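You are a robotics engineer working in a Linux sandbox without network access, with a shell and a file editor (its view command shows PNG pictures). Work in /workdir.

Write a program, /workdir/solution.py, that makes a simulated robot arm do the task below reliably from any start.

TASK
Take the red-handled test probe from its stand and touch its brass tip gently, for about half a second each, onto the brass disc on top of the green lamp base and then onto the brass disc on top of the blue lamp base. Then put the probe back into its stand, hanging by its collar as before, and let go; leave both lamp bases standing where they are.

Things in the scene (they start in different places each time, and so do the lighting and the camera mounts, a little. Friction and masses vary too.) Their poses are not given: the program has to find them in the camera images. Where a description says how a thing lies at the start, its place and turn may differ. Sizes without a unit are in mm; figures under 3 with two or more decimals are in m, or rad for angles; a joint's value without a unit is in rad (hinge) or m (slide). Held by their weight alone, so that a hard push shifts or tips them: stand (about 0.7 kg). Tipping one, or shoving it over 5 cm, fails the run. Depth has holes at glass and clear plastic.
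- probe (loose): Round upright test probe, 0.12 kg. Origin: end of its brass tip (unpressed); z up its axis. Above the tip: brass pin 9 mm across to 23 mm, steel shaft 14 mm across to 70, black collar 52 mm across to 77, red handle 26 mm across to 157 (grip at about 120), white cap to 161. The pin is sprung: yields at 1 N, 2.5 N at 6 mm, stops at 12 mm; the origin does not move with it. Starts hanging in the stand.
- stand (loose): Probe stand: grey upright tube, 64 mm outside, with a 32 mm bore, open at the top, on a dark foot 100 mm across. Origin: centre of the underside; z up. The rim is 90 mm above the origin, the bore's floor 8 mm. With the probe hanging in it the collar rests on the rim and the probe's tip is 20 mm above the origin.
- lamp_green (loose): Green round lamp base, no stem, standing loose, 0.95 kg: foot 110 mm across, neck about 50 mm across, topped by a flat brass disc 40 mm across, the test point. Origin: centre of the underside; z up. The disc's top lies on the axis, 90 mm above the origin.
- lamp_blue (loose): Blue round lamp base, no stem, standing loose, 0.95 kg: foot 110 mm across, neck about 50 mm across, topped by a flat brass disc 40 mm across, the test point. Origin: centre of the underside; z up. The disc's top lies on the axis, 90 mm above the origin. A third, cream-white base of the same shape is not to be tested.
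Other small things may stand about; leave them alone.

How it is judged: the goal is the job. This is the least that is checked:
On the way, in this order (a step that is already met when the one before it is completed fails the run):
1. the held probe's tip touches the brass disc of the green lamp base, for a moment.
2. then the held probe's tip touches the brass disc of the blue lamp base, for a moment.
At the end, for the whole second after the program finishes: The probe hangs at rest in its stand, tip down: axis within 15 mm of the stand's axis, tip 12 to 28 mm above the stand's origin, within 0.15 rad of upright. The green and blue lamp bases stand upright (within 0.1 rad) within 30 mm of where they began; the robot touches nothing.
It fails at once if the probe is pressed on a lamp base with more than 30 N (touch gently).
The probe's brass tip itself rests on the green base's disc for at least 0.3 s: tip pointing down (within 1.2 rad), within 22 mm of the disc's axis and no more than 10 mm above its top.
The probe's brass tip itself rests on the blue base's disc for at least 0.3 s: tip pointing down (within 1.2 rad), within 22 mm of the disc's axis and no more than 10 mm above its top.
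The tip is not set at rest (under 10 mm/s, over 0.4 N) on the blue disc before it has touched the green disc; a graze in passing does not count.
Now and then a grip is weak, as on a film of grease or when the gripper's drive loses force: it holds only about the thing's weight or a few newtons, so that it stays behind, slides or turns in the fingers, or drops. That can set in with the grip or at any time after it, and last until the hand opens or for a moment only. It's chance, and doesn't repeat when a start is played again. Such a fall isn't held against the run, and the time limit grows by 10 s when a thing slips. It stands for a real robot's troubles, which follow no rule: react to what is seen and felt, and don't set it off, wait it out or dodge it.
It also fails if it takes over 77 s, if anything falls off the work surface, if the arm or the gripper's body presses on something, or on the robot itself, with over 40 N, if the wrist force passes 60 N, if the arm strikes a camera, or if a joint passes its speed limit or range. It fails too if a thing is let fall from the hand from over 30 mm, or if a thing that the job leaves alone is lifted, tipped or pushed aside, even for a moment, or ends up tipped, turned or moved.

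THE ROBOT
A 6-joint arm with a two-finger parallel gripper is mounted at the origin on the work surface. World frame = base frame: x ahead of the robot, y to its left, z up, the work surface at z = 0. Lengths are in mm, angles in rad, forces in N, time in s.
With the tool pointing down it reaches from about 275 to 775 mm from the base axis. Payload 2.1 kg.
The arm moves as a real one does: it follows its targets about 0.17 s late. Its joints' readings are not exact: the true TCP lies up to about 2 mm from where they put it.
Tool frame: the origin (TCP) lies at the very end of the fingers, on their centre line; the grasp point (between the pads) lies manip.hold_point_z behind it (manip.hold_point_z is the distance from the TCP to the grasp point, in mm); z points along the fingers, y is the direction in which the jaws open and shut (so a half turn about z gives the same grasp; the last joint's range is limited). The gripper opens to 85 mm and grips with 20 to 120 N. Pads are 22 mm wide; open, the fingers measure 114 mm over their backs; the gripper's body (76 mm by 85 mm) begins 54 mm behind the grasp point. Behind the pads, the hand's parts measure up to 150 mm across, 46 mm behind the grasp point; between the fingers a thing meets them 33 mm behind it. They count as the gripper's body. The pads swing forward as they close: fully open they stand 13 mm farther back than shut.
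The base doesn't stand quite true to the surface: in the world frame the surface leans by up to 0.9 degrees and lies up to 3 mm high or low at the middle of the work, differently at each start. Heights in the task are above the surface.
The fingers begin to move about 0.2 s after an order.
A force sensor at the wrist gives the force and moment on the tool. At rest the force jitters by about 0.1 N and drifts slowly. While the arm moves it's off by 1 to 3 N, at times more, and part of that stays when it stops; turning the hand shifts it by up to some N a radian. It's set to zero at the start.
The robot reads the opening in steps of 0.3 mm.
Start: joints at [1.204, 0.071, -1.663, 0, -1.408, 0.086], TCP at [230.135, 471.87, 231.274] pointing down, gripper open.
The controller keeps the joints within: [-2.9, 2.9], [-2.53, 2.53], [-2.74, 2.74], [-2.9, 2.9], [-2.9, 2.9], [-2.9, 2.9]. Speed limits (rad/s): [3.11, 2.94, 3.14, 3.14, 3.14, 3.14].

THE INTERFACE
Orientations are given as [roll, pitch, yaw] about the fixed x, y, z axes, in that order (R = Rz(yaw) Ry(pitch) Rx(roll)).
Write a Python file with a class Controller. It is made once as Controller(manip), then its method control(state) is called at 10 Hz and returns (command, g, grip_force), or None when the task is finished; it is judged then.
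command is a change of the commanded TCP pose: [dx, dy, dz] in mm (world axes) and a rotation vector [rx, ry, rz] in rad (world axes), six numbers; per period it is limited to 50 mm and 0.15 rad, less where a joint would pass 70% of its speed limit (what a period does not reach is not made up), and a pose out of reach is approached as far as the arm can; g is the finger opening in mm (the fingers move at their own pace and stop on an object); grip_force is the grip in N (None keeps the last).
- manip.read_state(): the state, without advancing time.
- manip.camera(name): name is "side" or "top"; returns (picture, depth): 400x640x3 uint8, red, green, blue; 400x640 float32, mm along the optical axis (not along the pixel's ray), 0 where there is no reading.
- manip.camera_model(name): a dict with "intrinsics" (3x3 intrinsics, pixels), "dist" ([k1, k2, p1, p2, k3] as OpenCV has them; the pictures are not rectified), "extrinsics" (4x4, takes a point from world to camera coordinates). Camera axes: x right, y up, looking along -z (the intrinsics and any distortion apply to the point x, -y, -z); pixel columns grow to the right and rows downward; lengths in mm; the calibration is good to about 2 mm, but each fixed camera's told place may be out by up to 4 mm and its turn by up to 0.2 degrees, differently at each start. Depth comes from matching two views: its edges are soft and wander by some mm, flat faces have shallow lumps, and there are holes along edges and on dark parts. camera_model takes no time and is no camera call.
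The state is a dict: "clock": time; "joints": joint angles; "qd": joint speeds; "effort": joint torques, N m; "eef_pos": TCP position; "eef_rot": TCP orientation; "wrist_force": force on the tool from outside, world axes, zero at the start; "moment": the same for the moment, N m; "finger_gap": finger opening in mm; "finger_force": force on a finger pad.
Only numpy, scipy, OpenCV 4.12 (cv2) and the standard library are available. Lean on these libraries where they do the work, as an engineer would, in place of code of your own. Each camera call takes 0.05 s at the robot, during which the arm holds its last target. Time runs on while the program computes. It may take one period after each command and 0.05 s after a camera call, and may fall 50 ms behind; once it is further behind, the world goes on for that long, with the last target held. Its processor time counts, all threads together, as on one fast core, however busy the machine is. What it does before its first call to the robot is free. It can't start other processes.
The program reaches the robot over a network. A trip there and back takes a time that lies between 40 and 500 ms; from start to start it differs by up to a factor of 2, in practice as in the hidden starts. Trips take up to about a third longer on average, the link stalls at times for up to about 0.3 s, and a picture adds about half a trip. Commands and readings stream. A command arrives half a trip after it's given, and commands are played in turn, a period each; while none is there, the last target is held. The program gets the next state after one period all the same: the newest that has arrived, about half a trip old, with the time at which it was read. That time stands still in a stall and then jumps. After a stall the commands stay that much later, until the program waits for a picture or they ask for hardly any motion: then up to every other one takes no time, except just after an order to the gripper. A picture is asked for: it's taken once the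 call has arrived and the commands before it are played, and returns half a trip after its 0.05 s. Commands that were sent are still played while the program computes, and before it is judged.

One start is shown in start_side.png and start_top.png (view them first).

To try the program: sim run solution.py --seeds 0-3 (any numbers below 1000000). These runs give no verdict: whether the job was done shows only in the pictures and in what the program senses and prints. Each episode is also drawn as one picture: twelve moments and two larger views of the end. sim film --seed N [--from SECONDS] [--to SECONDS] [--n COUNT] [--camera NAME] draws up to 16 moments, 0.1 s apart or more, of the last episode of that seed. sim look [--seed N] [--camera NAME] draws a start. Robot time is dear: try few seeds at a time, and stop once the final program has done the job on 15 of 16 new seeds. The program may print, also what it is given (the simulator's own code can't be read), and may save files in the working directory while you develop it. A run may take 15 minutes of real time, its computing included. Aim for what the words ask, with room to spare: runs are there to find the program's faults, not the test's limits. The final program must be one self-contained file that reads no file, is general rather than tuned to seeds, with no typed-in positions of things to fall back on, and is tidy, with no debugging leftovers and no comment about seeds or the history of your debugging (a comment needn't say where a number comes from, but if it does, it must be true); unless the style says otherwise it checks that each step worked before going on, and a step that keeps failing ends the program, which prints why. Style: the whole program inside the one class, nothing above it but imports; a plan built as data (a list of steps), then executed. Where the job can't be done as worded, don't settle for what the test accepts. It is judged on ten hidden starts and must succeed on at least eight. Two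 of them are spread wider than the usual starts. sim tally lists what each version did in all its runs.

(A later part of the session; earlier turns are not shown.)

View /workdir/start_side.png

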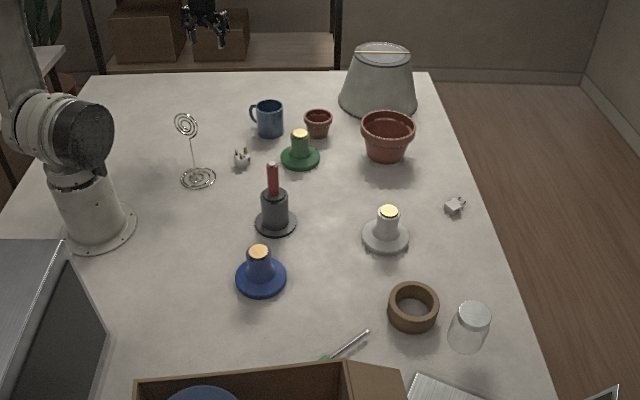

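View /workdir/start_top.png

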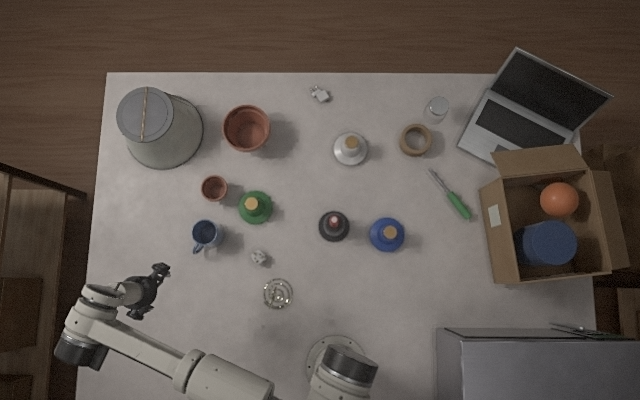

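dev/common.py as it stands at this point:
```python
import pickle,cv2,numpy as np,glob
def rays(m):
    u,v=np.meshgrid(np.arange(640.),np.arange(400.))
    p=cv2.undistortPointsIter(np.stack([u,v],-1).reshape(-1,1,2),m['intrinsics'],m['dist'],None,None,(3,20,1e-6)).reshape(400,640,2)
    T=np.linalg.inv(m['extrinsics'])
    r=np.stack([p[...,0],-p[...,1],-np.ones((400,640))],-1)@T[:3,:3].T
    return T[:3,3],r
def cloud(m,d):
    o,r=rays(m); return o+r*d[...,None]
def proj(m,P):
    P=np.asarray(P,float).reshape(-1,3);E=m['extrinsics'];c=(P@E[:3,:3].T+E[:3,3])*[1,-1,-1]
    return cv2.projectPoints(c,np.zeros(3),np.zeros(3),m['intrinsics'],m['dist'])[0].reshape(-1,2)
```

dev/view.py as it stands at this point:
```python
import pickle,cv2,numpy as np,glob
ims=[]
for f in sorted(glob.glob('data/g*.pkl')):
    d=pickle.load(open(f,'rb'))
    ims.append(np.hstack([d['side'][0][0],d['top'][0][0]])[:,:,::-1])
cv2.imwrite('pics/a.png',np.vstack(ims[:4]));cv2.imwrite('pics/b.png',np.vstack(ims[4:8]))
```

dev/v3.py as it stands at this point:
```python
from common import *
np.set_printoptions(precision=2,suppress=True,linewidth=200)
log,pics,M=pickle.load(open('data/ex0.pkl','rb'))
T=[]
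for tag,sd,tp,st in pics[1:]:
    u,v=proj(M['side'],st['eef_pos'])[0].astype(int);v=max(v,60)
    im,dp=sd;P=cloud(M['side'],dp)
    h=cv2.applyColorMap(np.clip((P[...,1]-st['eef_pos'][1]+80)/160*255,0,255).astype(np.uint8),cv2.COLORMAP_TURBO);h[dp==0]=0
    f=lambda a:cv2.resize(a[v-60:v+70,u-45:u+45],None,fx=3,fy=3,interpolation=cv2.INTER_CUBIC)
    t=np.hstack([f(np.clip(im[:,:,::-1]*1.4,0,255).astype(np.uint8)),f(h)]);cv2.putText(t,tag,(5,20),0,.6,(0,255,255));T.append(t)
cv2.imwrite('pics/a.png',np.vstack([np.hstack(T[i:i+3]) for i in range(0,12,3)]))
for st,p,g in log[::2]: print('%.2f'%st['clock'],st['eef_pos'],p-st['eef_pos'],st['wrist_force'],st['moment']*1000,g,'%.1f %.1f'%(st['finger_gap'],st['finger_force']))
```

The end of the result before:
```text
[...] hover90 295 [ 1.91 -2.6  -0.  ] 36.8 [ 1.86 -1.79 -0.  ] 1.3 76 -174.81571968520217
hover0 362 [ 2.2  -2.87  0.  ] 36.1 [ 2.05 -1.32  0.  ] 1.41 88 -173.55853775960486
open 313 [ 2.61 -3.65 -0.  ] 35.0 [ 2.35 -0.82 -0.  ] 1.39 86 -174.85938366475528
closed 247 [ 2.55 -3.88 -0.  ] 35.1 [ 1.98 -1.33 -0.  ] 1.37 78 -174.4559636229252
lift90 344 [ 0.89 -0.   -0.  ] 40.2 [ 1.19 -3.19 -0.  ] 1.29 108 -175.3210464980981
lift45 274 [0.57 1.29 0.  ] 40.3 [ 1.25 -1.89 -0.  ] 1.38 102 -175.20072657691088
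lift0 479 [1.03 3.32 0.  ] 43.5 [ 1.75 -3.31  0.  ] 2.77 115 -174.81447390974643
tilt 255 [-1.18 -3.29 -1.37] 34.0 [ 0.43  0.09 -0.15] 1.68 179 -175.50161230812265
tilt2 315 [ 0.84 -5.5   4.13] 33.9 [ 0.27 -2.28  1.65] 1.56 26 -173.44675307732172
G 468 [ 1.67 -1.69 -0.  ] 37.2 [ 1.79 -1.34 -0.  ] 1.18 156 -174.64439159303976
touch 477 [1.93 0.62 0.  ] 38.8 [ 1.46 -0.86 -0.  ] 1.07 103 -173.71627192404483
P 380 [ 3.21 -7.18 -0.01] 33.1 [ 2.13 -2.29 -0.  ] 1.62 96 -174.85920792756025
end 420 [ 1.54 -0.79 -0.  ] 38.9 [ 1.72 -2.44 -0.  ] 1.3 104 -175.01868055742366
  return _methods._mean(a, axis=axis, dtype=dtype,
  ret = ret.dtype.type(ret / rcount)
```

```bash
cd /workdir; cat > dev/v4.py <<'E'
from common import *
np.set_printoptions(precision=2,suppress=True,linewidth=200)
rows=[]
for k in (0,1):
  d=pickle.load(open('data/g%02d.pkl'%k,'rb'));r=[]
  for n in('top','side'):
    im,dp=d[n][0];P=cloud(d[n+'_m'],dp)
    h=cv2.applyColorMap(np.clip((P[...,2])/300*255,0,255).astype(np.uint8),cv2.COLORMAP_TURBO);h[dp==0]=0;r.append(h)
    for nm,c,rad in(('card',(255,170),60),('flap',(620,-450),120),('shade',(750,560),100),('pot',(720,250),90)):
        Q=P[(dp>0)&(np.hypot(P[...,0]-c[0],P[...,1]-c[1])<rad)];print(n,nm,np.sort(Q[:,2])[[-1,-5,-20]])
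  rows.append(np.hstack(r))
for k in (0,5,6,7):
  d=pickle.load(open('data/g%02d.pkl'%k,'rb'));r=[]
  for n in('top','side'):
    im,dp=d[n][0];P=cloud(d[n+'_m'],dp);w=np.median(im[(abs(P[...,2])<10)&(abs(P[...,1])<400)&(P[...,0]>200)],0)
    c=(im/w).astype(np.float32);hsv=cv2.cvtColor(c,cv2.COLOR_RGB2HSV);H,S,V=cv2.split(hsv)
    o=(im//2).copy()
    o[((H<11)|(H>340))&(S>.28)]=(0,0,255);o[(H>85)&(H<170)&(S>.25)]=(0,255,0);o[(H>195)&(H<255)&(S>.25)]=(255,0,0);o[(H>20)&(H<65)&(S>.2)]=(0,255,255);r.append(o);print(w)
  rows.append(np.hstack(r))
cv2.imwrite('pics/a.png',np.vstack(rows[:2]+rows[2:5]))
E
python3 dev/v4.py
```

View /workdir/pics/a.png

```text
top card [182.4  177.53 158.79]
top flap [194.16 191.97 190.4 ]
top shade [189.74 188.1  186.81]
top pot [103.78 103.37 101.14]
side card [38.3  30.26 16.3 ]
side flap [192.72 191.87 191.14]
side shade [185.62 184.3  183.59]
side pot [108.03 105.55 103.78]
top card [182.08 176.27 153.17]
top flap [191.6  189.26 188.09]
top shade [176.75 175.62 174.05]
top pot [95.01 92.85 90.71]
side card [30.86 25.89 13.68]
side flap [192.2  190.68 189.58]
side shade [172.69 170.62 169.31]
side pot [95.45 93.88 92.47]
[142. 138. 133.]
[144. 139. 130.]
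[146. 140. 138.]
[144. 137. 132.]
[135. 132. 131.]
[141. 137. 131.]
[147. 144. 141.]
[158. 156. 148.]
```

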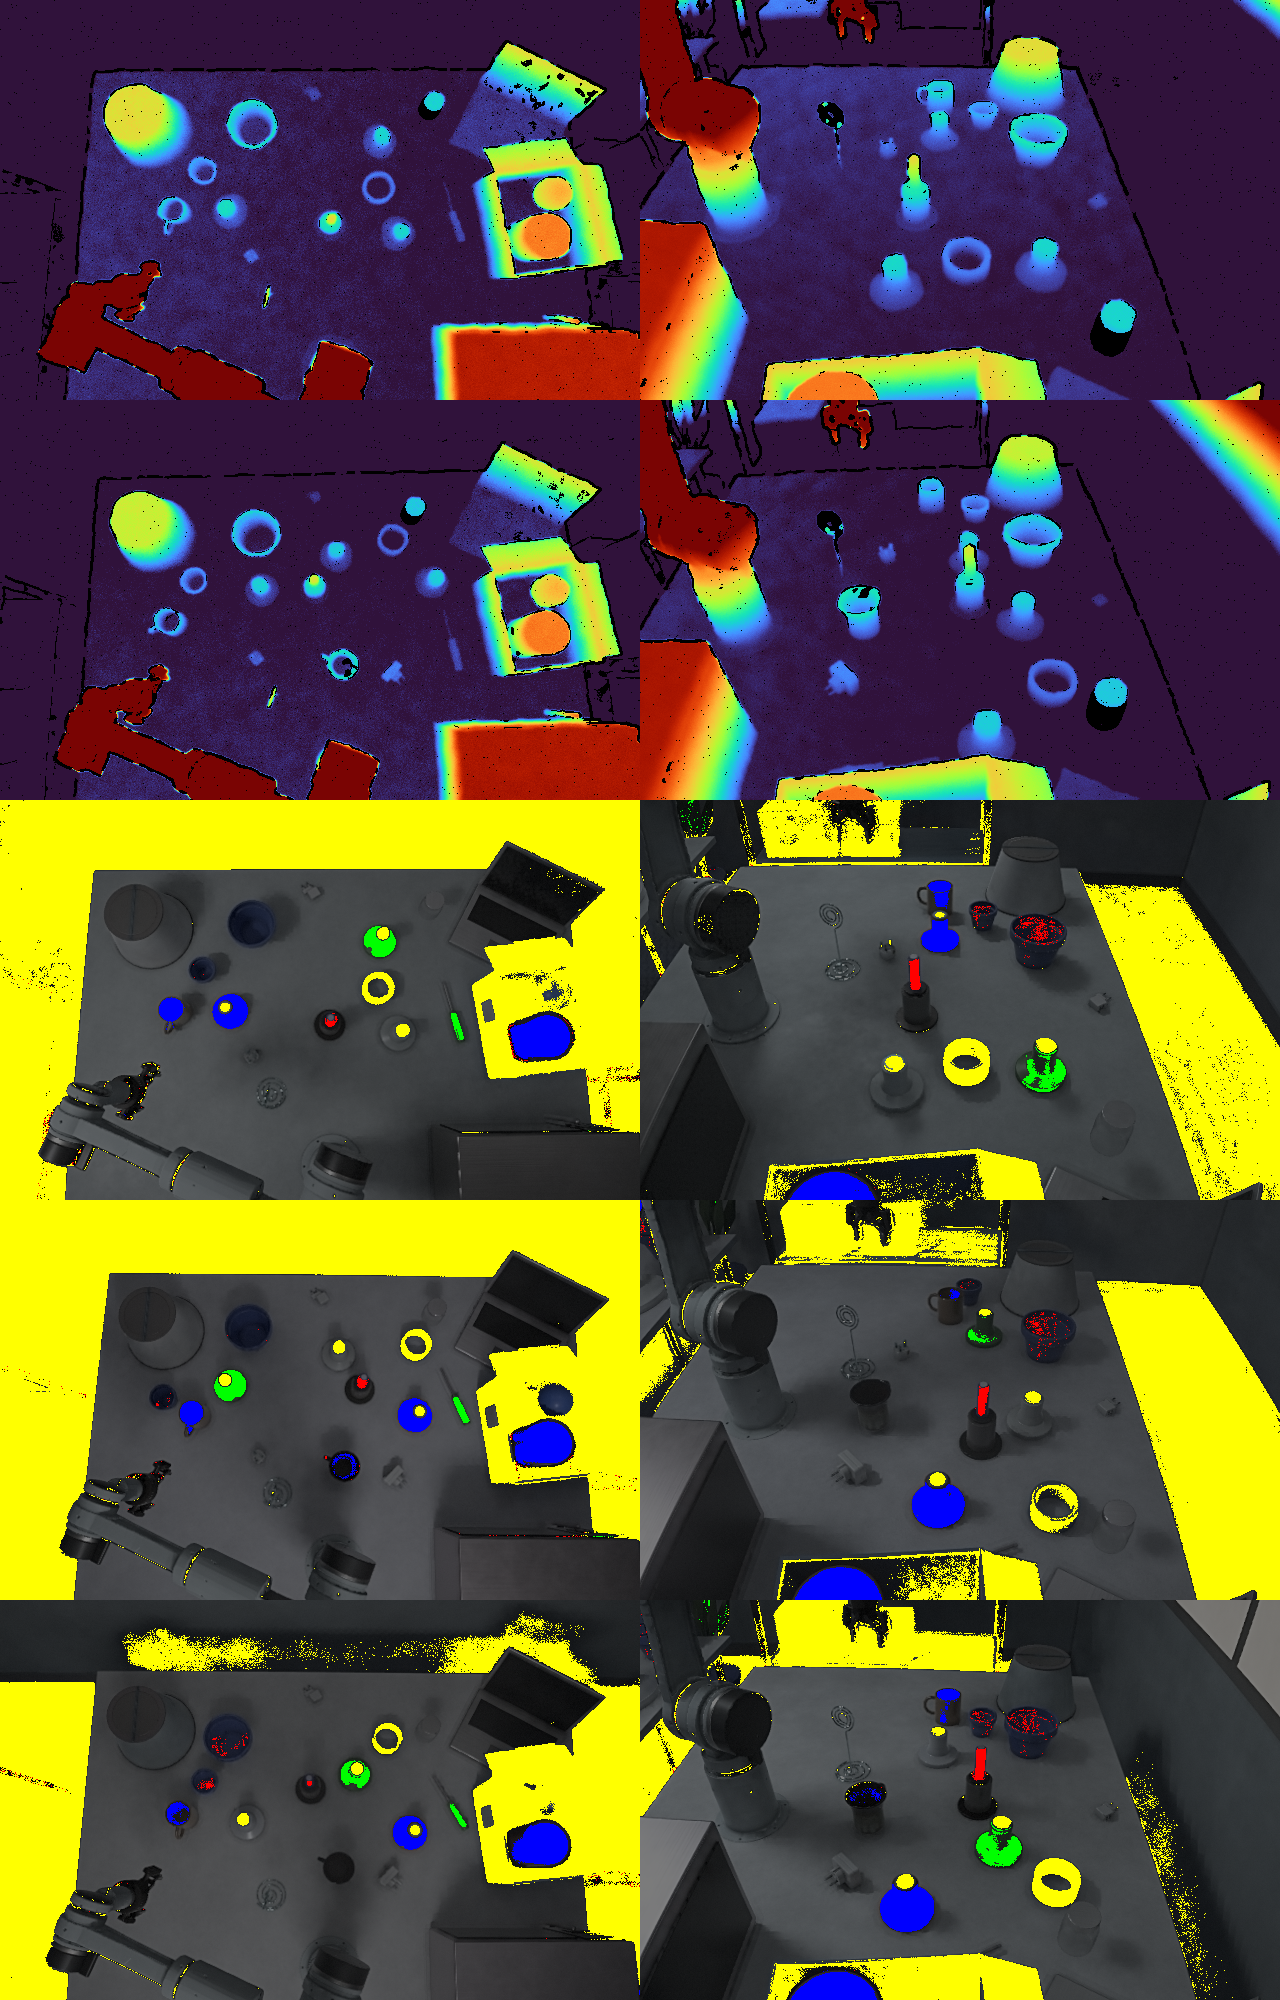

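```bash
cd /workdir; cat > solution.py <<'E'
from collections import Counter, deque
from types import SimpleNamespace

import cv2
import numpy as np
from scipy.optimize import least_squares
from scipy.spatial import cKDTree
from scipy.spatial.transform import Rotation


class Controller:
    """Takes the probe from its stand, touches the green and the blue disc, and puts it back.

    The plan is a list of steps. Each step is a generator that yields one command per period
    and raises a Fault if its check fails; the plan is then rebuilt from where the probe is.
    Geometry is in the table frame: the side camera's view of the world, levelled so that
    the work surface is z = 0. Units are mm, rad, N and s.
    """

    class Fault(Exception):
        """A step did not work."""

    UP = np.array([0.0, 0.0, 1.0])

    # Solids of revolution, as stacked cylinders: (bottom, top, radius).
    PIN, SHAFT, COLLAR, HANDLE = (0, 23, 4.5), (23, 70, 7), (70, 77, 26), (77, 161, 13)
    PROBE = (PIN, SHAFT, COLLAR, HANDLE)
    TUBE = (0, 90, 32)
    HAND_RADIUS, HAND_LEDGE = 37.5, 174.5   # the gripper's round body; its back face, behind the TCP
    DISC_HEIGHT, DISC_RADIUS = 90.0, 20.0
    HANGING_TIP = 20.0
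    GRIP_AT = 122.0

    # The arm: each joint's axis and the link that follows it, fitted to logged poses.
    LINKS = (((0, 0, 1), (0, 8.68, 291.03)), ((0, 1, 0), (0, 0, 346.41)),
             ((0, -1, 0), (0, 0, 505.31)), ((0, 0, 1), (0, -54.02, 0)),
             ((0, -1, 0), (0, 0, 323.25)), ((0, 0, 1), (0, 0, 0)))
    JOINT_RANGE = np.array([2.9, 2.53, 2.74, 2.9, 2.9, 2.9])

    HUES = {"red": (340, 9), "brass": (15, 70), "green": (80, 175), "blue": (190, 260)}

    OPEN, HALF_OPEN = 85.0, 56.0
    GRIP_FORCE, FIRM_FORCE = 60.0, 110.0
    HEADROOM = 45.0       # kept between what is carried and what lies below
    BUMP_FORCE = 12.0
    DWELL = 0.35          # contact felt before the lift is ordered; the arm's lag adds to it
    TIME_LIMIT, SLIP_BONUS = 77.0, 10.0
    TRIES = 4

    def __init__(self, manip):
        self.manip = manip
        self.cameras = {name: self.camera_rays(name) for name in ("side", "top")}
        self.base_rot, self.base_pos = Rotation.identity(), np.zeros(3)
        self.forces = deque(maxlen=4)
        self.state = None
        self.receive(manip.read_state())
        self.target_pos, self.target_rot = self.tcp()
        self.opening, self.force = self.OPEN, self.GRIP_FORCE

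        self.lamps = {}
        self.stand = None
        self.untested = ["green", "blue"]
        self.probe = "hanging"    # or "held", "slipped" (still in the hand), "lost"
        self.grip = None          # the held probe's tip and axis in the tool frame
        self.deadline = self.TIME_LIMIT
        self.commands = self.execute()

    def control(self, state):
        self.receive(state)
        command = next(self.commands, None)
        return None if command is None else (command, self.opening, self.force)

    # ------------------------------------------------------------------ plan

    def make_plan(self):
        """The steps that lead from the present situation to the end of the job."""
        touches = [(self.touch, colour) for colour in self.untested]
        time_to_regrip = self.deadline - self.state["clock"] > 26 + 8 * len(touches)
        if self.probe == "lost":
            return [(self.retrieve,)]
        if self.probe == "hanging":
            survey = [] if self.lamps else [(self.survey,)]
            return survey + [(self.take,), *touches, (self.put_back,)] if touches else []
        if self.probe == "slipped" and touches and time_to_regrip:
            return [(self.put_back,), (self.take,), *touches, (self.put_back,)]
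        return [*touches, (self.put_back,)]

    def execute(self):
        failures = Counter()
        while plan := self.make_plan():
            for action, *arguments in plan:
                name = " ".join([action.__name__, *arguments])
                try:
                    yield from action(*arguments)
                except self.Fault as fault:
                    failures[name] += 1
                    self.report(f"{name} failed: {fault}")
                    if failures[name] >= self.TRIES:
                        self.report(f"giving up: {name} failed {self.TRIES} times")
                        return
                    break
                self.report(f"{name} done")
        self.report("job done")

    def report(self, text):
        print(f"{self.state['clock']:5.1f} s  {text}")

    def mishap(self, situation, why):
        """Notes that the probe has slipped or is lost; returns the fault to raise."""
        self.probe = situation
        self.force = self.FIRM_FORCE
        self.deadline = self.TIME_LIMIT + self.SLIP_BONUS
        return self.Fault(why)

    # ----------------------------------------------------------------- steps

    def survey(self):
        """Finds the work surface, the stand, the lamp bases and whatever is in the way."""
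        yield from self.pause(1)
        frames = {name: self.manip.camera(name) for name in self.cameras}
        self.level(frames)
        stands = {name: self.find_stand(self.view(name, frames[name])) for name in frames}
        self.cameras["top"].origin[:2] += (stands["side"] - stands["top"])[:2]
        side, top = (self.view(name, frames[name]) for name in ("side", "top"))
        self.stand = stands["side"]
        self.home = self.target_pos + 30 * self.UP, self.target_rot
        self.map_obstacles(side, top)
        self.lamps = {colour: self.find_lamp(top, colour) for colour in self.untested}

    def take(self):
        """Grips the hanging probe by its handle and lifts it out of the stand."""
        self.opening, self.force = self.OPEN, self.GRIP_FORCE
        hover = self.stand + 200 * self.UP
        rot = self.choose_pose(self.pointing_down(), hover, np.zeros(3))[1]
        yield from self.travel(hover, rot)
        view = self.view("side")
        self.align_with_hand(view)
        tip = self.find_hanging(view)
        if tip is None:
            raise self.mishap("lost", "the probe is not in its stand")
        pos = tip + (self.GRIP_AT - self.manip.hold_point_z) * self.UP
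        yield from self.move(np.r_[pos[:2], self.target_pos[2]], rot)
        yield from self.move(pos, rot, speed=120)
        yield from self.close_on(tip, self.UP)
        yield from self.move(pos + self.up_to(self.DISC_HEIGHT + self.HEADROOM), rot, speed=140)
        yield from self.check_grip()

    def touch(self, colour):
        """Rests the tip on a lamp base's disc, pressing the sprung pin in about half way."""
        disc = self.lamps[colour]
        yield from self.carry_to(disc)
        yield from self.check_grip()
        yield from self.aim_at(disc)
        hover = self.target_pos
        free = yield from self.weigh()
        pressed = yield from self.lower_to(self.DISC_HEIGHT + 9, 2.6, free + 1.3)
        if not pressed:
            free = yield from self.weigh()
            pressed = yield from self.press(free)
        error = self.held_tip()[2] - self.DISC_HEIGHT
        aimed = self.grip.tip
        good = pressed and -13 < error < 4
        if good:
            self.untested.remove(colour)
        yield from self.move(hover, self.target_rot, speed=120)
        try:
            yield from self.check_grip()
        except self.Fault:
            if good and np.linalg.norm(np.cross(self.grip.tip - aimed, self.grip.axis)) > 12:
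                self.untested.insert(0, colour)
            raise
        if not good:
            raise self.Fault(f"no steady contact at the disc's height (tip {error:+.0f} mm)")

    def put_back(self):
        """Lowers the probe into the stand, lets go, and checks that it hangs there."""
        rim = self.TUBE[1]
        if np.linalg.norm((self.held_tip() - self.stand)[:2]) > 12:
            yield from self.carry_to(self.stand)
        view = yield from self.look_at_grip()
        if self.held_tip()[2] > rim:
            self.stand = self.fit_tube(view, self.stand)
            yield from self.aim_at(self.stand)
        free = yield from self.weigh()
        blocked = yield from self.lower_to(self.HANGING_TIP + 18, 3.0, free + 2.5)
        if not blocked:
            yield from self.look_at_grip(slide_only=True)
            yield from self.lower_to(self.HANGING_TIP + 8, 2.0, free + 2.0)
            yield from self.lower_to(self.HANGING_TIP + 1, 0.7, free + 1.0)
        elif self.held_tip()[2] > rim - 35:
            yield from self.move(self.target_pos + self.up_to(rim + 30), self.target_rot, speed=100)
            raise self.Fault("the probe caught on the stand")
        yield from self.let_go()
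        if self.find_hanging(self.view("side")) is None:
            raise self.mishap("lost", "the probe does not hang in its stand")

    def retrieve(self):
        """Finds a probe that has left the hand and, unless it is in its stand, picks it up."""
        yield from self.let_go()
        if self.find_hanging(self.view("side")) is not None:
            return
        self.probe = "lost"
        yield from self.travel(*self.home)
        tip, axis = yield from self.watch_fallen()
        if axis[2] > 0.95 and self.find_hanging(self.view("side")) is not None:
            self.probe = "hanging"
            return
        pos, rot = self.choose_pickup(tip, axis)
        back = rot.apply([0, 0, -1.0])
        yield from self.travel(pos + 70 * back, rot)
        yield from self.move(pos + 15 * back, rot, speed=120)
        yield from self.move(pos, rot, speed=30)
        yield from self.close_on(tip, axis)
        self.probe = "slipped"
        yield from self.move(np.r_[pos[:2], 250.0], rot, speed=200)

    # ------------------------------------------------------ handling the probe

    def close_on(self, tip, axis):
        """Shuts the fingers on the handle of the probe that lies at the given pose."""
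        yield from self.settle()
        self.opening = 0.0
        yield from self.wait_for(lambda: self.state["finger_force"] > 0.7 * self.force
                                 or self.state["finger_gap"] < 15, 1.6)
        yield from self.pause(1)
        if not 20 < self.state["finger_gap"] < 31:
            self.probe = "lost"
            raise self.Fault(f"the fingers closed to {self.state['finger_gap']:.0f} mm")
        pos, rot = self.tcp()
        in_plane = np.array([1.0, 0.0, 1.0])
        axis = rot.inv().apply(axis) * in_plane
        self.grip = SimpleNamespace(tip=rot.inv().apply(tip - pos) * in_plane,
                                    axis=axis / np.linalg.norm(axis))
        self.probe = "held"

    def let_go(self):
        """Opens the hand and draws it back and up, clear of the probe."""
        self.probe, self.grip = "hanging", None
        self.opening = self.HALF_OPEN
        yield from self.wait_for(lambda: self.state["finger_gap"] > 45, 2.0)
        if self.state["finger_gap"] < 35:
            self.probe = "lost"
            raise self.Fault("the fingers do not open")
        if self.target_pos[2] < 215:
            yield from self.move(self.target_pos + self.target_rot.apply([0, 0, -85.0]),
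                                 self.target_rot, speed=150)
        if self.target_pos[2] < 205:
            yield from self.move(np.r_[self.target_pos[:2], 215.0], self.target_rot)
        yield from self.settle()

    def held_tip(self):
        pos, rot = self.tcp()
        return pos + rot.apply(self.grip.tip)

    def up_to(self, height):
        """The vertical shift of the target that brings the held tip to a height."""
        return (height - (self.target_pos + self.target_rot.apply(self.grip.tip))[2]) * self.UP

    def upright(self):
        """The hand's orientation, nearest to its present one, in which the probe is upright."""
        axis = self.target_rot.apply(self.grip.axis)
        return Rotation.align_vectors([self.UP], [axis])[0] * self.target_rot

    def carry_to(self, place):
        """Brings the probe, upright, to hover over a lamp base or the stand."""
        tip = np.r_[place[:2], self.DISC_HEIGHT + self.HEADROOM]
        yield from self.travel(*self.choose_pose(self.upright(), tip, self.grip.tip))

    def aim_at(self, place):
        """Sets the probe upright with its tip over a place, by the latest look at the grip."""
        rot = self.upright()
        tip = np.r_[place[:2], max(self.held_tip()[2], self.DISC_HEIGHT + 15)]
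        yield from self.move(tip - rot.apply(self.grip.tip), rot, speed=100)

    def look_at_grip(self, slide_only=False):
        """Measures how the probe sits in the fingers; returns the view it used."""
        for _ in range(3):
            yield from self.settle()
            view = self.view("side")
            grip = self.fit_held(view, slide_only)
            if grip is not None:
                self.grip = grip
                return view
        if not slide_only:
            raise self.Fault("the probe cannot be made out in the hand")

    def check_grip(self):
        """Looks at the grip, and fails if the probe has moved in the fingers."""
        before = self.grip
        yield from self.look_at_grip()
        moved = np.linalg.norm(self.grip.tip - before.tip)
        if moved > 6 and self.probe == "held":
            raise self.mishap("slipped", f"the probe has slipped by {moved:.0f} mm")

    def feel_grip(self):
        """Fails as soon as the fingers are empty or lose their force."""
        if self.probe in ("held", "slipped") and self.state["finger_gap"] < 15:
            raise self.mishap("lost", "the probe has left the fingers")
        if self.probe == "held" and self.state["finger_force"] < 0.3 * self.GRIP_FORCE:
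            raise self.mishap("slipped", "the fingers have lost their force")

    def weigh(self):
        """The upward force on the tool with the arm at rest."""
        yield from self.settle()
        yield from self.pause(2)
        return self.upward_force(3)

    def upward_force(self, count):
        return np.mean([force[2] for force in list(self.forces)[-count:]])

    def lower_to(self, height, stride, limit):
        """Lowers the tip to a height; returns True if a lasting upward force stops it first."""
        while True:
            left = -self.up_to(height)[2]
            lead = self.tcp()[0][2] - self.target_pos[2]
            if self.upward_force(2) > limit:
                yield from self.step(self.target_pos + lead * self.UP, self.target_rot)
                if (yield from self.weigh()) > limit - 0.3:
                    return True
            elif left < 0.01 and lead < 1.5:
                return False
            else:
                down = np.clip(min(left, 4.5 * stride + 0.5 - lead), 0, stride)
                yield from self.step(self.target_pos - down * self.UP, self.target_rot)

    def press(self, free):
        """Creeps down until the pin is felt; returns True once it has been felt for a dwell."""
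        since = None
        end = self.state["clock"] + 8
        while self.state["clock"] < end:
            push = self.upward_force(2) - free
            lead = self.tcp()[0][2] - self.target_pos[2]
            down = 0.0
            if push > 0.9:
                since = since or self.state["clock"]
                if self.state["clock"] - since > self.DWELL and push > 1.2:
                    return True
                if lead < 1 and push <= 1.2:
                    down = 0.5
            elif self.held_tip()[2] < self.DISC_HEIGHT - 9:
                break
            else:
                since = None
                down = np.clip(4.5 - lead, 0, 0.8)
            yield from self.step(self.target_pos - down * self.UP, self.target_rot)
        return False

    # ---------------------------------------------------------------- motion

    def receive(self, state):
        if self.state is None or state["clock"] > self.state["clock"]:
            self.forces.append(np.array(state["wrist_force"]))
        self.state = state

    def tcp(self):
        return (self.base_rot.apply(self.state["eef_pos"]) + self.base_pos,
                self.base_rot * Rotation.from_euler("xyz", self.state["eef_rot"]))

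    def step(self, pos, rot):
        """One period's command: moves the target to the given pose."""
        change = [pos - self.target_pos, (rot * self.target_rot.inv()).as_rotvec()]
        self.target_pos, self.target_rot = pos, rot
        yield self.base_rot.inv().apply(change).ravel()
        self.feel_grip()

    def pause(self, periods):
        for _ in range(periods):
            yield from self.step(self.target_pos, self.target_rot)

    def wait_for(self, condition, seconds):
        end = self.state["clock"] + seconds
        while not condition() and self.state["clock"] < end:
            yield from self.pause(1)

    def settle(self):
        """Waits until the arm rests at its target."""
        def arrived():
            pos, rot = self.tcp()
            return (np.linalg.norm(pos - self.target_pos) < 1.5
                    and (rot * self.target_rot.inv()).magnitude() < 0.01
                    and np.abs(self.state["qd"]).max() < 0.03)

        yield from self.wait_for(arrived, 2.5)
        if not arrived():
            self.target_pos, self.target_rot = self.tcp()
            raise self.Fault("the arm did not reach its target")

    def move(self, pos, rot, speed=350.0):
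        """A smooth straight move that backs off if the hand bumps into something."""
        start, start_rot = self.target_pos, self.target_rot
        path = self.follow(self.state["joints"], [(start, start_rot), (pos, rot)])
        if path is None:
            raise self.Fault("the move is out of the arm's range")
        turn = (rot * start_rot.inv()).as_rotvec()
        distance, angle = np.linalg.norm(pos - start), np.linalg.norm(turn)
        sweep = np.abs(np.diff(path, axis=0)).max() * (len(path) - 1)
        seconds = max(1.5 * distance / speed, np.sqrt(6 * distance / 900),
                      1.5 * angle / 1.2, np.sqrt(6 * angle / 4), 1.5 * sweep / 1.6)
        rest = self.forces[-1]
        for u in np.linspace(0, 1, int(np.ceil(10 * seconds + 0.01)) + 1)[1:]:
            share = u * u * (3 - 2 * u)
            yield from self.step(start + share * (pos - start),
                                 Rotation.from_rotvec(share * turn) * start_rot)
            force = self.forces[-1]
            if np.linalg.norm(force - rest) > self.BUMP_FORCE < np.linalg.norm(force):
                yield from self.back_off((start - pos) / max(distance, 1.0))
                raise self.Fault("the hand bumped into something")

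    def back_off(self, direction):
        """Returns to just short of where the arm was last seen."""
        pos, rot = self.tcp()
        change = pos + 4 * direction - self.target_pos
        turn = (rot * self.target_rot.inv()).as_rotvec()
        count = int(max(np.linalg.norm(change) / 35, np.linalg.norm(turn) / 0.1)) + 1
        for _ in range(count):
            yield from self.step(self.target_pos + change / count,
                                 Rotation.from_rotvec(turn / count) * self.target_rot)
        yield from self.settle()

    def route(self, pos, rot, start=None):
        """Waypoints to a pose: up, across above whatever lies on the way, and down."""
        first, first_rot = start or (self.target_pos, self.target_rot)
        across = (pos - first)[:2]
        if np.linalg.norm(across) < 15 and (rot * first_rot.inv()).magnitude() < 0.2:
            return [(first, first_rot), (pos, rot)]
        offsets = self.obstacles[:, :2] - first[:2]
        along = np.clip(offsets @ across / max(across @ across, 1.0), 0, 1)
        aside = np.linalg.norm(offsets - along[:, None] * across, axis=1)
        heights = self.obstacles[:, 2]
        level = heights[aside < 90].max(initial=0) + 25
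        if self.probe in ("held", "slipped"):
            below = heights[aside < 45].max(initial=0) + self.HEADROOM - 10
            level = max(level, below + np.linalg.norm(self.grip.tip))
        else:
            level = max(level, self.HANGING_TIP + self.HANDLE[1] + 18)
        poses = [(first, first_rot)]
        if first[2] < level - 3:
            poses.append((np.r_[first[:2], level], first_rot))
        if pos[2] < level - 3:
            poses.append((np.r_[pos[:2], level], rot))
        return poses + [(pos, rot)]

    def travel(self, pos, rot):
        for waypoint in self.route(pos, rot)[1:]:
            yield from self.move(*waypoint)
        yield from self.settle()

    # ------------------------------------------------- kinematics and clearance

    def chain(self, joints):
        """The joints' axes and places, the TCP, and the tool's rotation matrix."""
        pos, rot = self.base_pos, self.base_rot.as_matrix()
        axes, places = [], []
        for angle, (axis, link) in zip(joints, self.LINKS):
            axes.append(rot @ axis)
            places.append(pos)
            rot = rot @ cv2.Rodrigues(np.multiply(axis, angle))[0]
            pos = pos + rot @ link
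        return np.array(axes), np.array(places), pos, rot * [-1, -1, 1]

    def solve(self, joints, pos, rot):
        """Joint angles for a pose near the given ones; None near a limit or a singularity."""
        for _ in range(12):
            axes, places, now, now_rot = self.chain(joints)
            error = np.r_[pos - now, 300 * cv2.Rodrigues(rot @ now_rot.T)[0].ravel()]
            if np.abs(error).max() < 0.3:
                usable = ((np.abs(joints) < self.JOINT_RANGE - 0.05).all()
                          and abs(joints[2]) > 0.15 and abs(joints[4]) > 0.2)
                return joints if usable else None
            jacobian = np.hstack([np.cross(axes, now - places), 300 * axes]).T
            joints = joints + np.clip(np.linalg.lstsq(jacobian, error, rcond=None)[0], -0.4, 0.4)
        return None

    def follow(self, joints, poses):
        """The joint path along straight moves through the poses, or None if there is none."""
        path = [self.solve(np.array(joints), poses[0][0], poses[0][1].as_matrix())]
        for (start, start_rot), (end, end_rot) in zip(poses, poses[1:]):
            turn = (end_rot * start_rot.inv()).as_rotvec()
            count = int(max(np.linalg.norm(end - start) / 50, np.linalg.norm(turn) / 0.15)) + 1
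            shares = np.arange(1, count + 1)[:, None] / count
            rots = (Rotation.from_rotvec(shares * turn) * start_rot).as_matrix()
            for pos, rot in zip(start + shares * (end - start), rots):
                if path[-1] is None:
                    return None
                path.append(self.solve(path[-1], pos, rot))
        return None if path[-1] is None else np.array(path)

    def clearance(self, pos, rot):
        """The least distance from the half-open hand and the wrist to an obstacle."""
        local = np.abs(rot.inv().apply(self.obstacles - pos) - [0, 0, 1000])
        x, y, behind = local[:, 0], local[:, 1], local[:, 2] - 1000
        radius = np.hypot(x, y)
        parts = ((np.maximum(x - 12, y - 42), 0, 50), (np.maximum(x - 20, y - 70), 50, 120),
                 (radius - 45, 72, 270), (radius - 110, 270, 390))
        return min(np.maximum(side, np.maximum(front - behind, behind - back)).min(initial=99)
                   for side, front, back in parts)

    def pointing_down(self):
        """The hand's orientation, nearest to its present one, with the fingers pointing down."""
        fingers = self.target_rot.apply(self.UP)
        return Rotation.align_vectors([-self.UP], [fingers])[0] * self.target_rot

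    def choose_pose(self, rot, place, point):
        """A reachable pose that puts a point of the tool at a place, by turning rot about the
        vertical. The jaws should face the side camera, which then sees any slip in profile."""
        sight = (place - self.cameras["side"].origin)[:2]
        sight /= np.linalg.norm(sight)
        options = []
        for turn in np.radians(np.arange(-180, 180, 10)):
            option = Rotation.from_rotvec(turn * self.UP) * rot
            askew = np.arccos(min(abs(option.apply([0, 1, 0])[:2] @ sight), 1.0))
            cost = max(askew - 0.3, 0) + 0.15 * (option * self.target_rot.inv()).magnitude()
            options.append((cost, place - option.apply(point), option))
        for _, pos, option in sorted(options, key=lambda entry: entry[0]):
            lowest = pos - (115 if place[:2].tolist() == self.stand[:2].tolist() else 50) * self.UP
            if point.any() and self.clearance(lowest, option) < 8:
                continue
            poses = self.route(pos, option) + [(lowest, option)]
            if self.follow(self.state["joints"], poses) is not None:
                return pos, option
        raise self.Fault("no pose of the hand reaches the place freely")

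    def choose_pickup(self, tip, axis):
        """A clear, reachable grasp on a fallen probe. The hand leans toward the handle's end
        as far as it can, so that it need not lie flat once the probe is upright."""
        heading = np.r_[axis[:2], 0.0] / np.linalg.norm(axis[:2])
        jaws = np.cross(self.UP, heading)
        slope = np.arcsin(axis[2])
        options = []
        for lean in np.radians([45, 35, 25, 15, 5, 0]):
            skew = np.pi / 2 - slope - lean
            fingers = -np.cos(lean) * self.UP - np.sin(lean) * heading
            for along in (self.GRIP_AT, 110, 135):
                pos = tip + along * axis + self.manip.hold_point_z * fingers
                pos[2] = max(pos[2], 5 + 11 * np.sin(lean))
                for side in (jaws, -jaws):
                    rot = Rotation.from_matrix(np.c_[np.cross(side, fingers), side, fingers])
                    room = min(self.clearance(pos - back * fingers, rot) for back in (0, 35, 70))
                    cost = (abs(skew) + 0.1 * max(12 - room, 0) + 0.005 * abs(along - self.GRIP_AT)
                            + 0.05 * (rot * self.target_rot.inv()).magnitude())
                    if room > -2 and skew < 1.5:
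                        options.append((cost, pos, rot, pos - 70 * fingers))
        for _, pos, rot, approach in sorted(options, key=lambda entry: entry[0]):
            poses = self.route(approach, rot) + [(pos, rot), (np.r_[pos[:2], 250.0], rot)]
            if self.follow(self.state["joints"], poses) is not None:
                return pos, rot
        raise self.Fault("the fallen probe cannot be reached freely")

    # --------------------------------------------------------------- cameras

    def camera_rays(self, name):
        """A camera's place and, for each pixel, the ray that one mm of depth spans."""
        model = self.manip.camera_model(name)
        pixels = np.mgrid[:640, :400].T.reshape(-1, 1, 2).astype(float)
        flat = cv2.undistortPoints(pixels, np.asarray(model["intrinsics"]),
                                   np.asarray(model["dist"])).reshape(400, 640, 2)
        pose = np.linalg.inv(model["extrinsics"])
        rays = np.dstack([flat[..., 0], -flat[..., 1], -np.ones((400, 640))]) @ pose[:3, :3].T
        return SimpleNamespace(origin=pose[:3, 3].copy(), rays=rays, white=None)

    def level(self, frames):
        """Fits the work surface in each camera and moves cameras and arm into the table frame."""
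        pivot = np.array([500.0, 0.0, 0.0])
        planes = []
        for name, (picture, depth) in frames.items():
            camera = self.cameras[name]
            points = camera.origin + camera.rays[::3, ::3] * depth[::3, ::3, None] - pivot
            near = (np.abs(points) < [300, 420, 25]).all(axis=2)
            points, colours = points[near], picture[::3, ::3][near]
            if len(points) < 500:
                raise self.Fault(f"the {name} camera does not see the work surface")
            terms = np.c_[points[:, :2], np.ones(len(points))]
            flat = np.ones(len(points), bool)
            for tolerance in (12, 8, 6, 6):
                plane = np.linalg.lstsq(terms[flat], points[flat, 2], rcond=None)[0]
                flat = np.abs(terms @ plane - points[:, 2]) < tolerance
            camera.white = np.median(colours[flat], axis=0).astype(np.float32)
            planes.append(plane)

        def correction(plane):
            rot = Rotation.from_rotvec([-plane[1], plane[0], 0])
            return rot, pivot - rot.apply(pivot + plane[2] * self.UP)

        for name, plane in zip(frames, planes):
            camera = self.cameras[name]
            rot, shift = correction(plane)
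            camera.origin = rot.apply(camera.origin) + shift
            camera.rays = camera.rays @ rot.as_matrix().T
        rot, shift = correction(np.mean(planes, axis=0))
        self.base_rot, self.base_pos = rot * self.base_rot, rot.apply(self.base_pos) + shift
        self.target_pos, self.target_rot = rot.apply(self.target_pos) + shift, rot * self.target_rot

    def view(self, name, frame=None):
        """A picture as points in the table frame, with white-balanced colours."""
        picture, depth = frame or self.manip.camera(name)
        camera = self.cameras[name]
        hue, saturation, value = cv2.split(cv2.cvtColor(picture / camera.white, cv2.COLOR_RGB2HSV))
        edge = cv2.morphologyEx(depth, cv2.MORPH_GRADIENT, np.ones((3, 3), np.uint8))
        return SimpleNamespace(camera=camera, points=camera.origin + camera.rays * depth[..., None],
                               valid=depth > 0, smooth=(depth > 0) & (edge < 35),
                               hue=hue, saturation=saturation, value=value)

    def coloured(self, view, colour, saturation=0.18):
        low, high = self.HUES[colour]
        return ((view.hue - low + 360) % 360 < (high - low) % 360) & (view.saturation > saturation)

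    @staticmethod
    def solid_distance(parts, points, base, axis):
        """Signed distance from points to the surface of a solid of revolution."""
        offsets = points - base
        height = np.sum(offsets * axis, axis=-1)
        radius = np.sqrt(np.maximum(np.sum(offsets * offsets, axis=-1) - height ** 2, 0))
        return np.min([np.maximum(radius - r, np.maximum(low - height, height - high))
                       for low, high, r in parts], axis=0)

    @staticmethod
    def fit_circle(points, centre, radius):
        return least_squares(lambda c: np.linalg.norm(points[:, :2] - c, axis=1) - radius,
                             centre[:2], loss="cauchy", f_scale=2.0).x

    def map_obstacles(self, *views):
        """Keeps points of all that stands on the surface, other than the arm and the probe."""
        clouds = []
        for view in views:
            raised = (view.valid & (view.points[..., 2] > 9)).astype(np.uint8)
            keep = cv2.medianBlur(raised, 3) & raised > 0
            clouds.append(view.points[keep & (view.smooth | (view.camera is self.cameras["top"]))])
        points = np.vstack(clouds)
        points = points[(np.linalg.norm(points[:, :2], axis=1) < 1050) & (points[:, 2] < 450)]
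        cells = np.floor(points / 6).astype(np.int64) @ [1, 1000, 1000000]
        points = points[np.unique(cells, return_index=True)[1]]
        _, places, pos, _ = self.chain(self.state["joints"])
        joints = np.vstack([places, pos])
        arm = np.linspace(joints[:-1], joints[1:], 12).reshape(-1, 3)
        own = cKDTree(arm).query(points)[0] < 135
        probe = (np.linalg.norm((points - self.stand)[:, :2], axis=1) < 50) & (points[:, 2] > 92)
        self.obstacles = points[~own & ~probe]

    def find_stand(self, view):
        """The stand's origin: below the tallest thing that has a red handle."""
        points = view.points
        tall = view.valid & (points[..., 2] > 105) & (points[..., 2] < 195)
        reach = np.linalg.norm(points[..., :2], axis=2)
        tall &= (reach > 200) & (reach < 850)
        red = self.coloured(view, "red", 0.12)
        count, labels, stats, _ = cv2.connectedComponentsWithStats(tall.astype(np.uint8))
        best, most = None, 5
        for label in np.flatnonzero(stats[:count, cv2.CC_STAT_AREA] > 20)[1:]:
            blob = labels == label
            cloud = points[blob]
            centre = np.median(cloud, axis=0)
            slim = np.percentile(np.linalg.norm((cloud - centre)[:, :2], axis=1), 70) < 28
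            if slim and cloud[:, 2].max() > 160 and red[blob].sum() > most:
                best, most = centre, red[blob].sum()
        if best is None:
            raise self.Fault("the probe is not in sight")
        if view.camera is self.cameras["side"]:
            return self.fit_tube(view, best + [0, self.HANDLE[2], 0])
        height = self.HANGING_TIP + self.HANDLE[1]
        places = self.on_level(view, height)
        cap = (np.linalg.norm((places - best)[..., :2], axis=2) < 30) & (points[..., 2] > 140)
        weights = np.maximum(view.value[cap] * (1 - view.saturation[cap]) - 0.7, 0) + 1e-6
        return np.r_[np.average(places[cap], axis=0, weights=weights)[:2], 0.0]

    def fit_tube(self, view, guess):
        """The stand's origin, from the wall of its tube in the side view."""
        points = view.points[view.smooth]
        points = points[(points[:, 2] > 25) & (points[:, 2] < 80)]
        for reach in (52, 38):
            wall = points[np.linalg.norm((points - guess)[:, :2], axis=1) < reach]
            if len(wall) < 60:
                break
            guess = np.r_[self.fit_circle(wall, guess, self.TUBE[2]), 0.0]
        return np.r_[guess[:2], 0.0]

    @staticmethod
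    def on_level(view, height):
        """Where each pixel's ray meets a level plane."""
        origin, rays = view.camera.origin, view.camera.rays
        return origin + rays * ((height - origin[2]) / rays[..., 2:])

    def find_lamp(self, view, colour):
        """The centre of the brass disc that tops a low, wide foot of the given colour."""
        heights = cv2.medianBlur(view.points[..., 2].astype(np.float32), 3)
        tops = (np.abs(heights - self.DISC_HEIGHT) < 14).astype(np.uint8)
        tops = cv2.morphologyEx(tops, cv2.MORPH_OPEN,
                                cv2.getStructuringElement(cv2.MORPH_ELLIPSE, (9, 9)))
        _, _, stats, centres = cv2.connectedComponentsWithStats(tops)
        places = self.on_level(view, self.DISC_HEIGHT)
        body, brass = self.coloured(view, colour, 0.1), self.coloured(view, "brass", 0.15)
        best, most = None, 0.35
        for area, (column, row) in zip(stats[1:, cv2.CC_STAT_AREA], centres[1:].round().astype(int)):
            if area > 600:
                continue
            window = np.s_[max(row - 35, 0):row + 35, max(column - 35, 0):column + 35]
            centre = places[row, column]
            radius = np.linalg.norm((view.points[window] - centre)[..., :2], axis=2)
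            foot = (radius > 33) & (radius < 50) & (heights[window] < 45)
            share = body[window][foot].mean() if foot.sum() > 150 else 0
            if share > most:
                disc = brass[window] & (np.linalg.norm(places[window] - centre, axis=2) < 30)
                best, most = (places[window][disc].mean(axis=0) if disc.sum() > 90 else centre), share
        if best is None:
            raise self.Fault(f"the {colour} lamp base is not in sight")
        return best

    def align_with_hand(self, view):
        """Corrects the arm's place in the table frame by where the gripper's body is seen."""
        pos, rot = self.tcp()
        points = view.points[view.smooth]
        local = rot.inv().apply(points[np.linalg.norm(points - pos, axis=1) < 200] - pos)
        behind = -local[:, 2] - self.HAND_LEDGE
        wall = local[(np.hypot(local[:, 0], local[:, 1]) < 55) & (behind > -34) & (behind < -10)]
        if len(wall) < 60:
            return
        centre = self.fit_circle(wall, np.zeros(2), self.HAND_RADIUS)
        radius = np.linalg.norm(local[:, :2] - centre, axis=1)
        ledge = behind[(radius > 27) & (radius < 34) & (np.abs(behind) < 10)]
        shift = rot.apply([*centre, -np.median(ledge) if len(ledge) > 25 else 0.0])
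        if np.linalg.norm(shift) < 16:
            self.base_pos = self.base_pos + shift
            self.target_pos = self.target_pos + shift

    def find_hanging(self, view):
        """The tip of the probe if it hangs upright in the stand, else None."""
        self.stand = self.fit_tube(view, self.stand)
        points = view.points[view.smooth & self.coloured(view, "red")]
        near = np.linalg.norm((points - self.stand)[:, :2], axis=1) < 32
        handle = points[near & (points[:, 2] > 85)]
        if len(handle) < 40:
            return None
        low, high = np.percentile(handle[:, 2], [3, 97])
        centre = self.fit_circle(handle, self.stand, self.HANDLE[2])
        if low > 112 or not 135 < high < 187 or np.linalg.norm(centre - self.stand[:2]) > 14:
            return None
        return np.r_[centre, self.HANGING_TIP]

    def fit_held(self, view, slide_only):
        """The probe's tip and axis in the tool frame, or None if the view does not show it.

        Between the pads it can only shift and turn in the tool's x-z plane. Depth is poor on
        the thin shaft, so the shaft's points are put where their rays meet that plane.
        """
        pos, rot = self.tcp()
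        seen = view.valid & (view.points[..., 2] > self.TUBE[1] + 6)
        seen[seen] = np.linalg.norm(view.points[seen] - pos, axis=1) < 175
        points = rot.inv().apply(view.points[seen] - pos)
        red = self.coloured(view, "red")[seen]
        outside = (points[:, 2] > 4) | ((np.abs(points[:, 0]) > 26) & (points[:, 2] > -45))
        keep = (np.abs(points[:, 1]) < 35) & (outside | red)
        points, red = points[keep], red[keep]
        if len(points) < 40:
            return None
        rays = points - rot.inv().apply(view.camera.origin - pos)
        rays /= np.linalg.norm(rays, axis=1)[:, None]
        slid = np.clip(-points[:, 1] / rays[:, 1], -20, 6)
        flat = points + slid[:, None] * rays
        grasp = np.array([0, 0, -self.manip.hold_point_z])

        def pose(offset, along, angle):
            zero = np.zeros_like(angle)
            axis = np.stack([np.sin(angle), zero, -np.cos(angle)], axis=-1)
            normal = np.stack([np.cos(angle), zero, np.sin(angle)], axis=-1)
            return grasp + offset[..., None] * normal - along[..., None] * axis, axis

        def misfit(values, part=slice(None)):
            tip, axis = pose(*np.asarray(values)[..., None])
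            handle = self.solid_distance([self.HANDLE], points[part], tip, axis)
            body = self.solid_distance([self.COLLAR, self.HANDLE], points[part], tip, axis)
            shaft = self.solid_distance([(0, 70, 0)], flat[part], tip, axis)
            return np.where(red[part], np.abs(handle), np.minimum(np.abs(body), 0.3 * shaft + 0.5))

        angle = np.arctan2(self.grip.axis[0], -self.grip.axis[2])
        from_grasp = self.grip.tip - grasp
        offset = from_grasp @ [np.cos(angle), 0, np.sin(angle)]
        offsets = [offset] if slide_only else np.arange(-12, 13, 6.0)
        angles = [angle] if slide_only else angle + np.arange(-1.2, 1.21, 0.12)
        grid = np.array(np.meshgrid(offsets, np.arange(90, 176, 5.0), angles)).reshape(3, -1)
        sample = slice(None, None, len(points) // 120 + 1)
        values = grid[:, np.minimum(misfit(grid, sample), 6).sum(axis=1).argmin()]
        free = np.array([not slide_only, True, not slide_only]) * [1, 1, 0.01]
        change = least_squares(lambda c: np.r_[misfit(values + free * c), 0.05 * c], np.zeros(3),
                               loss="cauchy", f_scale=2.0, max_nfev=25).x
        tip, axis = pose(*(np.array(value) for value in values + free * change))
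        collar = np.abs(self.solid_distance([self.COLLAR], points, tip, axis)) < 3
        if collar.sum() < 25 or np.mean(misfit(values + free * change) < 4) < 0.55:
            return None
        return SimpleNamespace(tip=tip, axis=axis)

    def watch_fallen(self):
        """Waits for the fallen probe to lie still; returns its tip and axis."""
        last = None
        for _ in range(8):
            found = self.fit_fallen([self.view(name) for name in self.cameras])
            if found is not None and last is not None:
                handles = [tip + self.GRIP_AT * axis for tip, axis in (found, last)]
                if np.linalg.norm(handles[0] - handles[1]) < 5 and found[1] @ last[1] > 0.99:
                    break
            last = found
            yield from self.pause(2)
        if found is None:
            raise self.Fault("the fallen probe is not in sight")
        return found

    def fit_fallen(self, views):
        """The tip and axis of the probe among the points that the survey did not see."""
        clouds = []
        for view in views:
            seen = view.smooth & (view.points[..., 2] > 7) & (view.points[..., 2] < 200)
            seen[seen] = np.linalg.norm(view.points[seen][:, :2], axis=1) < 900
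            dark = (view.value < 0.5) & (view.saturation < 0.25)
            clouds.append((view.points[seen], self.coloured(view, "red")[seen], dark[seen]))
        points, red, dark = (np.concatenate(part) for part in zip(*clouds))
        new = np.zeros(len(points), bool)
        known = cKDTree(self.obstacles)
        new[red] = known.query(points[red], distance_upper_bound=7)[0] > 7
        handle = points[new]
        if len(handle) < 30:
            return None
        crowd = cKDTree(handle).query_ball_point(handle, 35, return_length=True)
        handle = handle[np.linalg.norm(handle - handle[crowd.argmax()], axis=1) < 70]
        if len(handle) < 30:
            return None
        middle = handle.mean(axis=0) - 7 * self.UP
        line = np.linalg.svd(handle - handle.mean(axis=0), full_matrices=False)[2]
        near = ~red & (np.linalg.norm(points - middle, axis=1) < 135)
        near[near] = known.query(points[near], distance_upper_bound=7)[0] > 7
        collar, rest = points[near & dark], points[near & ~dark]

        def pose(values, sign):
            axis = sign * line[0] + 0.01 * values[3:] @ line[1:]
            axis /= np.linalg.norm(axis)
            return middle + values[:3] - 117 * axis, axis

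        def misfit(values, sign):
            return np.concatenate([self.solid_distance(parts, cloud, *pose(values, sign))
                                   for parts, cloud in (([self.HANDLE], handle), (self.PROBE, rest),
                                                        (self.PROBE[:3], collar))])

        fits = {sign: least_squares(misfit, np.zeros(5), loss="cauchy", f_scale=3.0,
                                    max_nfev=20, args=(sign,)) for sign in (1, -1)}
        sign = min(fits, key=lambda key: fits[key].cost)
        if np.median(np.abs(fits[sign].fun[:len(handle)])) > 4:
            return None
        return pose(fits[sign].x, sign)
E
cat > dev/off.py <<'E'
from common import *
import sys,time; sys.path.insert(0,'.')
from solution import Controller
np.set_printoptions(precision=1,suppress=True,linewidth=200)
class Fake:
    hold_point_z=18.7
    def __init__(s,st,fr,M): s.st=st;s.fr=fr;s.M=M
    def read_state(s): return s.st
    def camera(s,n): return s.fr[n]
    def camera_model(s,n): return s.M[n]
def mk(st,fr,M):
    c=Controller(Fake(st,fr,M)); list(c.survey()); return c
if __name__=='__main__':
  for f in sorted(glob.glob('data/g*.pkl')):
    d=pickle.load(open(f,'rb'))
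    for k in (0,1):
        t=time.process_time()
        c=mk(d['st'],{n:d[n][k] for n in('side','top')},{n:d[n+'_m'] for n in('side','top')})
        v=c.view('side');pl=c.on_level(v,90);br=c.coloured(v,'brass')
        e=[pl[br&(np.linalg.norm(pl-L,axis=2)<28)].mean(0)[:2]-L[:2] for L in c.lamps.values()]
        print(f,c.stand[:2],c.find_hanging(v)[:2]-c.stand[:2],[L[:2] for L in c.lamps.values()],*e,len(c.obstacles),'%.2f'%(time.process_time()-t))
  log,pics,M=pickle.load(open('data/ex0.pkl','rb'))
  c=mk(pics[0][3],dict(side=pics[0][1],top=pics[0][2]),M)
  from types import SimpleNamespace as NS
  for tag,sd,tp,st in pics[1:]:
    c.state=st;v=c.view('side',sd);b=c.base_pos.copy();c.align_with_hand(v);print(tag,c.base_pos,end=' ')
    if tag!='hover0':c.base_pos=b
    c.grip=NS(tip=np.array([0,0,103.]),axis=np.array([0,0,-1.]));t=time.process_time();g=c.fit_held(v,False)
    print(g and (g.tip,g.axis*57.3),'%.2f'%(time.process_time()-t),c.find_hanging(v),c.stand)
E
python3 dev/off.py
```

```text
data/g00.pkl [423.1   3. ] [ 1.1 -0.8] [array([ 696. , -162.9]), array([467.4, 312.1])] [-1.5 -1.3] [ 2.1 -2.4] 31951 0.49
data/g00.pkl [422.7   2.6] [ 0.8 -0.8] [array([ 696. , -163.4]), array([464.1, 311.5])] [-1.4 -0.8] [ 5.6 -2.1] 31792 0.48
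data/g01.pkl [546.4  58.7] [-1.3 -0.5] [array([550.1, 226.8]), array([ 563.8, -324.5])] [-0.5 -5.5] [-1.2 -1.2] 32749 0.36
data/g01.pkl [544.9  58.3] [-0.5 -0.7] [array([549.1, 226.6]), array([ 563.1, -325.1])] [ 0.5 -5.2] [-0.3 -0.5] 32570 0.35
data/g02.pkl [ 526.2 -117.7] [1.1 1.2] [array([ 507.6, -270.5]), array([605.6,  -2.5])] [ 3.1 -0.6] [ 7.5 -4.1] 33102 0.46
data/g02.pkl [ 524.8 -117.4] [2.1 1.2] [array([ 506.7, -270.1]), array([604.9,  -5.2])] [ 4. -1.] [ 8.1 -1.2] 33381 0.49
data/g03.pkl [495.  -52.2] [-1.5  1.7] [array([701.4, -51.2]), array([ 425.1, -321.4])] [ 1.5 -9.6] [ 1.4 -0.1] 32232 0.51
data/g03.pkl [494. -52.] [0.2 1.7] [array([700.1, -51.2]), array([ 423.9, -321.4])] [  1.9 -10.5] [2.6 0.2] 32352 0.49
data/g04.pkl [548.7 -40.1] [-1.  -0.8] [array([696.4,   9.6]), array([365.8, 207.3])] [-0.5 -3. ] [ 2.2 -5.5] 32793 0.47
data/g04.pkl [547.3 -40.2] [ 0.4 -0.6] [array([694.9,   9.5]), array([364. , 207.4])] [ 1.  -2.9] [ 3.8 -5.3] 33064 0.43
data/g05.pkl [548.3 -74.8] [-0.7 -0.2] [array([556.3, 349.1]), array([ 460.9, -247.3])] [-2.8 -7. ] [ 5.2 -5.3] 33229 0.47
data/g05.pkl [548.2 -75.4] [-0.7  0.5] [array([556.1, 348.1]), array([ 461. , -248.1])] [-2.9 -6.6] [ 5.1 -4.5] 33508 0.44
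data/g06.pkl [550.9  71. ] [0.9 0.8] [array([601.2, -71.9]), array([ 413.9, -240.4])] [ 0.1 -2.8] [ 0.2 -5.8] 32913 0.46
data/g06.pkl [550.2  70.3] [3.  1.6] [array([600.4, -72.6]), array([ 414.5, -245.1])] [ 1.1 -2.3] [-0.5 -1. ] 32651 0.46
data/g07.pkl [496.7  87.5] [0.9 0.7] [array([ 473.8, -219.8]), array([591.3,  -5.1])] [ 3.6 -1.5] [ 3.5 -0.6] 32456 0.47
data/g07.pkl [496.4  88.4] [2.5 0.3] [array([ 471.7, -219.8]), array([589.5,  -5.2])] [ 5.5 -1.5] [ 4.9 -0.5] 33147 0.55
hover90 [ 1.2 -1.8 -5.3] (array([  1.4,   0. , 185.6]), array([ -0.1,   0. , -57.3])) 0.09 [424.    1.9  20. ] [424.6   3.1   0. ]
hover0 [ 1.5 -1.4 -6.7] (array([  5.2,   0. , 182.6]), array([ -2.7,   0. , -57.2])) 0.09 [423.7   1.2  20. ] [423.1   3.2   0. ]
open [ 2.1 -0.9 -5.5] (array([ 0.6,  0. , 91.2]), array([  0.6,   0. , -57.3])) 0.09 [424.3   1.3  20. ] [424.6   3.1   0. ]
closed [ 1.5 -1.3 -5.8] (array([ 3.9,  0. , 91.9]), array([ -0.7,   0. , -57.3])) 0.09 [420.   1.  20.] [423.6   3.    0. ]
lift90 [ 0.6 -3.3 -4.8] (array([ 7.1,  0. , 99.2]), array([ -1.8,   0. , -57.3])) 0.10 None [423.6   2.9   0. ]
lift45 [ 0.6 -2.1 -5.1] (array([ 6.8,  0. , 99.1]), array([ -1.8,   0. , -57.3])) 0.09 None [423.7   2.7   0. ]
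lift0 [ 1.1 -3.6 -5.5] (array([ 1. ,  0. , 99.4]), array([  1.3,   0. , -57.3])) 0.09 None [423.7   3.1   0. ]
tilt [ 0.2 -0.5 -5. ] (array([  2.2,   0. , 100.1]), array([  0. ,   0. , -57.3])) 0.09 None [423.7   2.7   0. ]
tilt2 [ 0.6 -3.2 -5.5] (array([  6.5,   0. , 102.2]), array([ -2.2,   0. , -57.3])) 0.10 None [422.6   2.8   0. ]
G [ 1.4 -1.5 -5.2] (array([  3.1,   0. , 100.2]), array([  0.6,   0. , -57.3])) 0.10 None [422.8   2.8   0. ]
touch [ 0.9 -0.9 -6.2] (array([  5.9,   0. , 100.1]), array([ -0.9,   0. , -57.3])) 0.10 None [424.3   3.2   0. ]
P [ 1.7 -2.5 -5.4] (array([ 2.6,  0. , 99.8]), array([  0.8,   0. , -57.3])) 0.10 None [424.8   2.    0. ]
end [ 1.1 -2.6 -5.2] (array([  3.5,   0. , 217.1]), array([ -0.2,   0. , -57.3])) 0.11 [418.8   1.5  20. ] [422.4   3.2   0. ]
```

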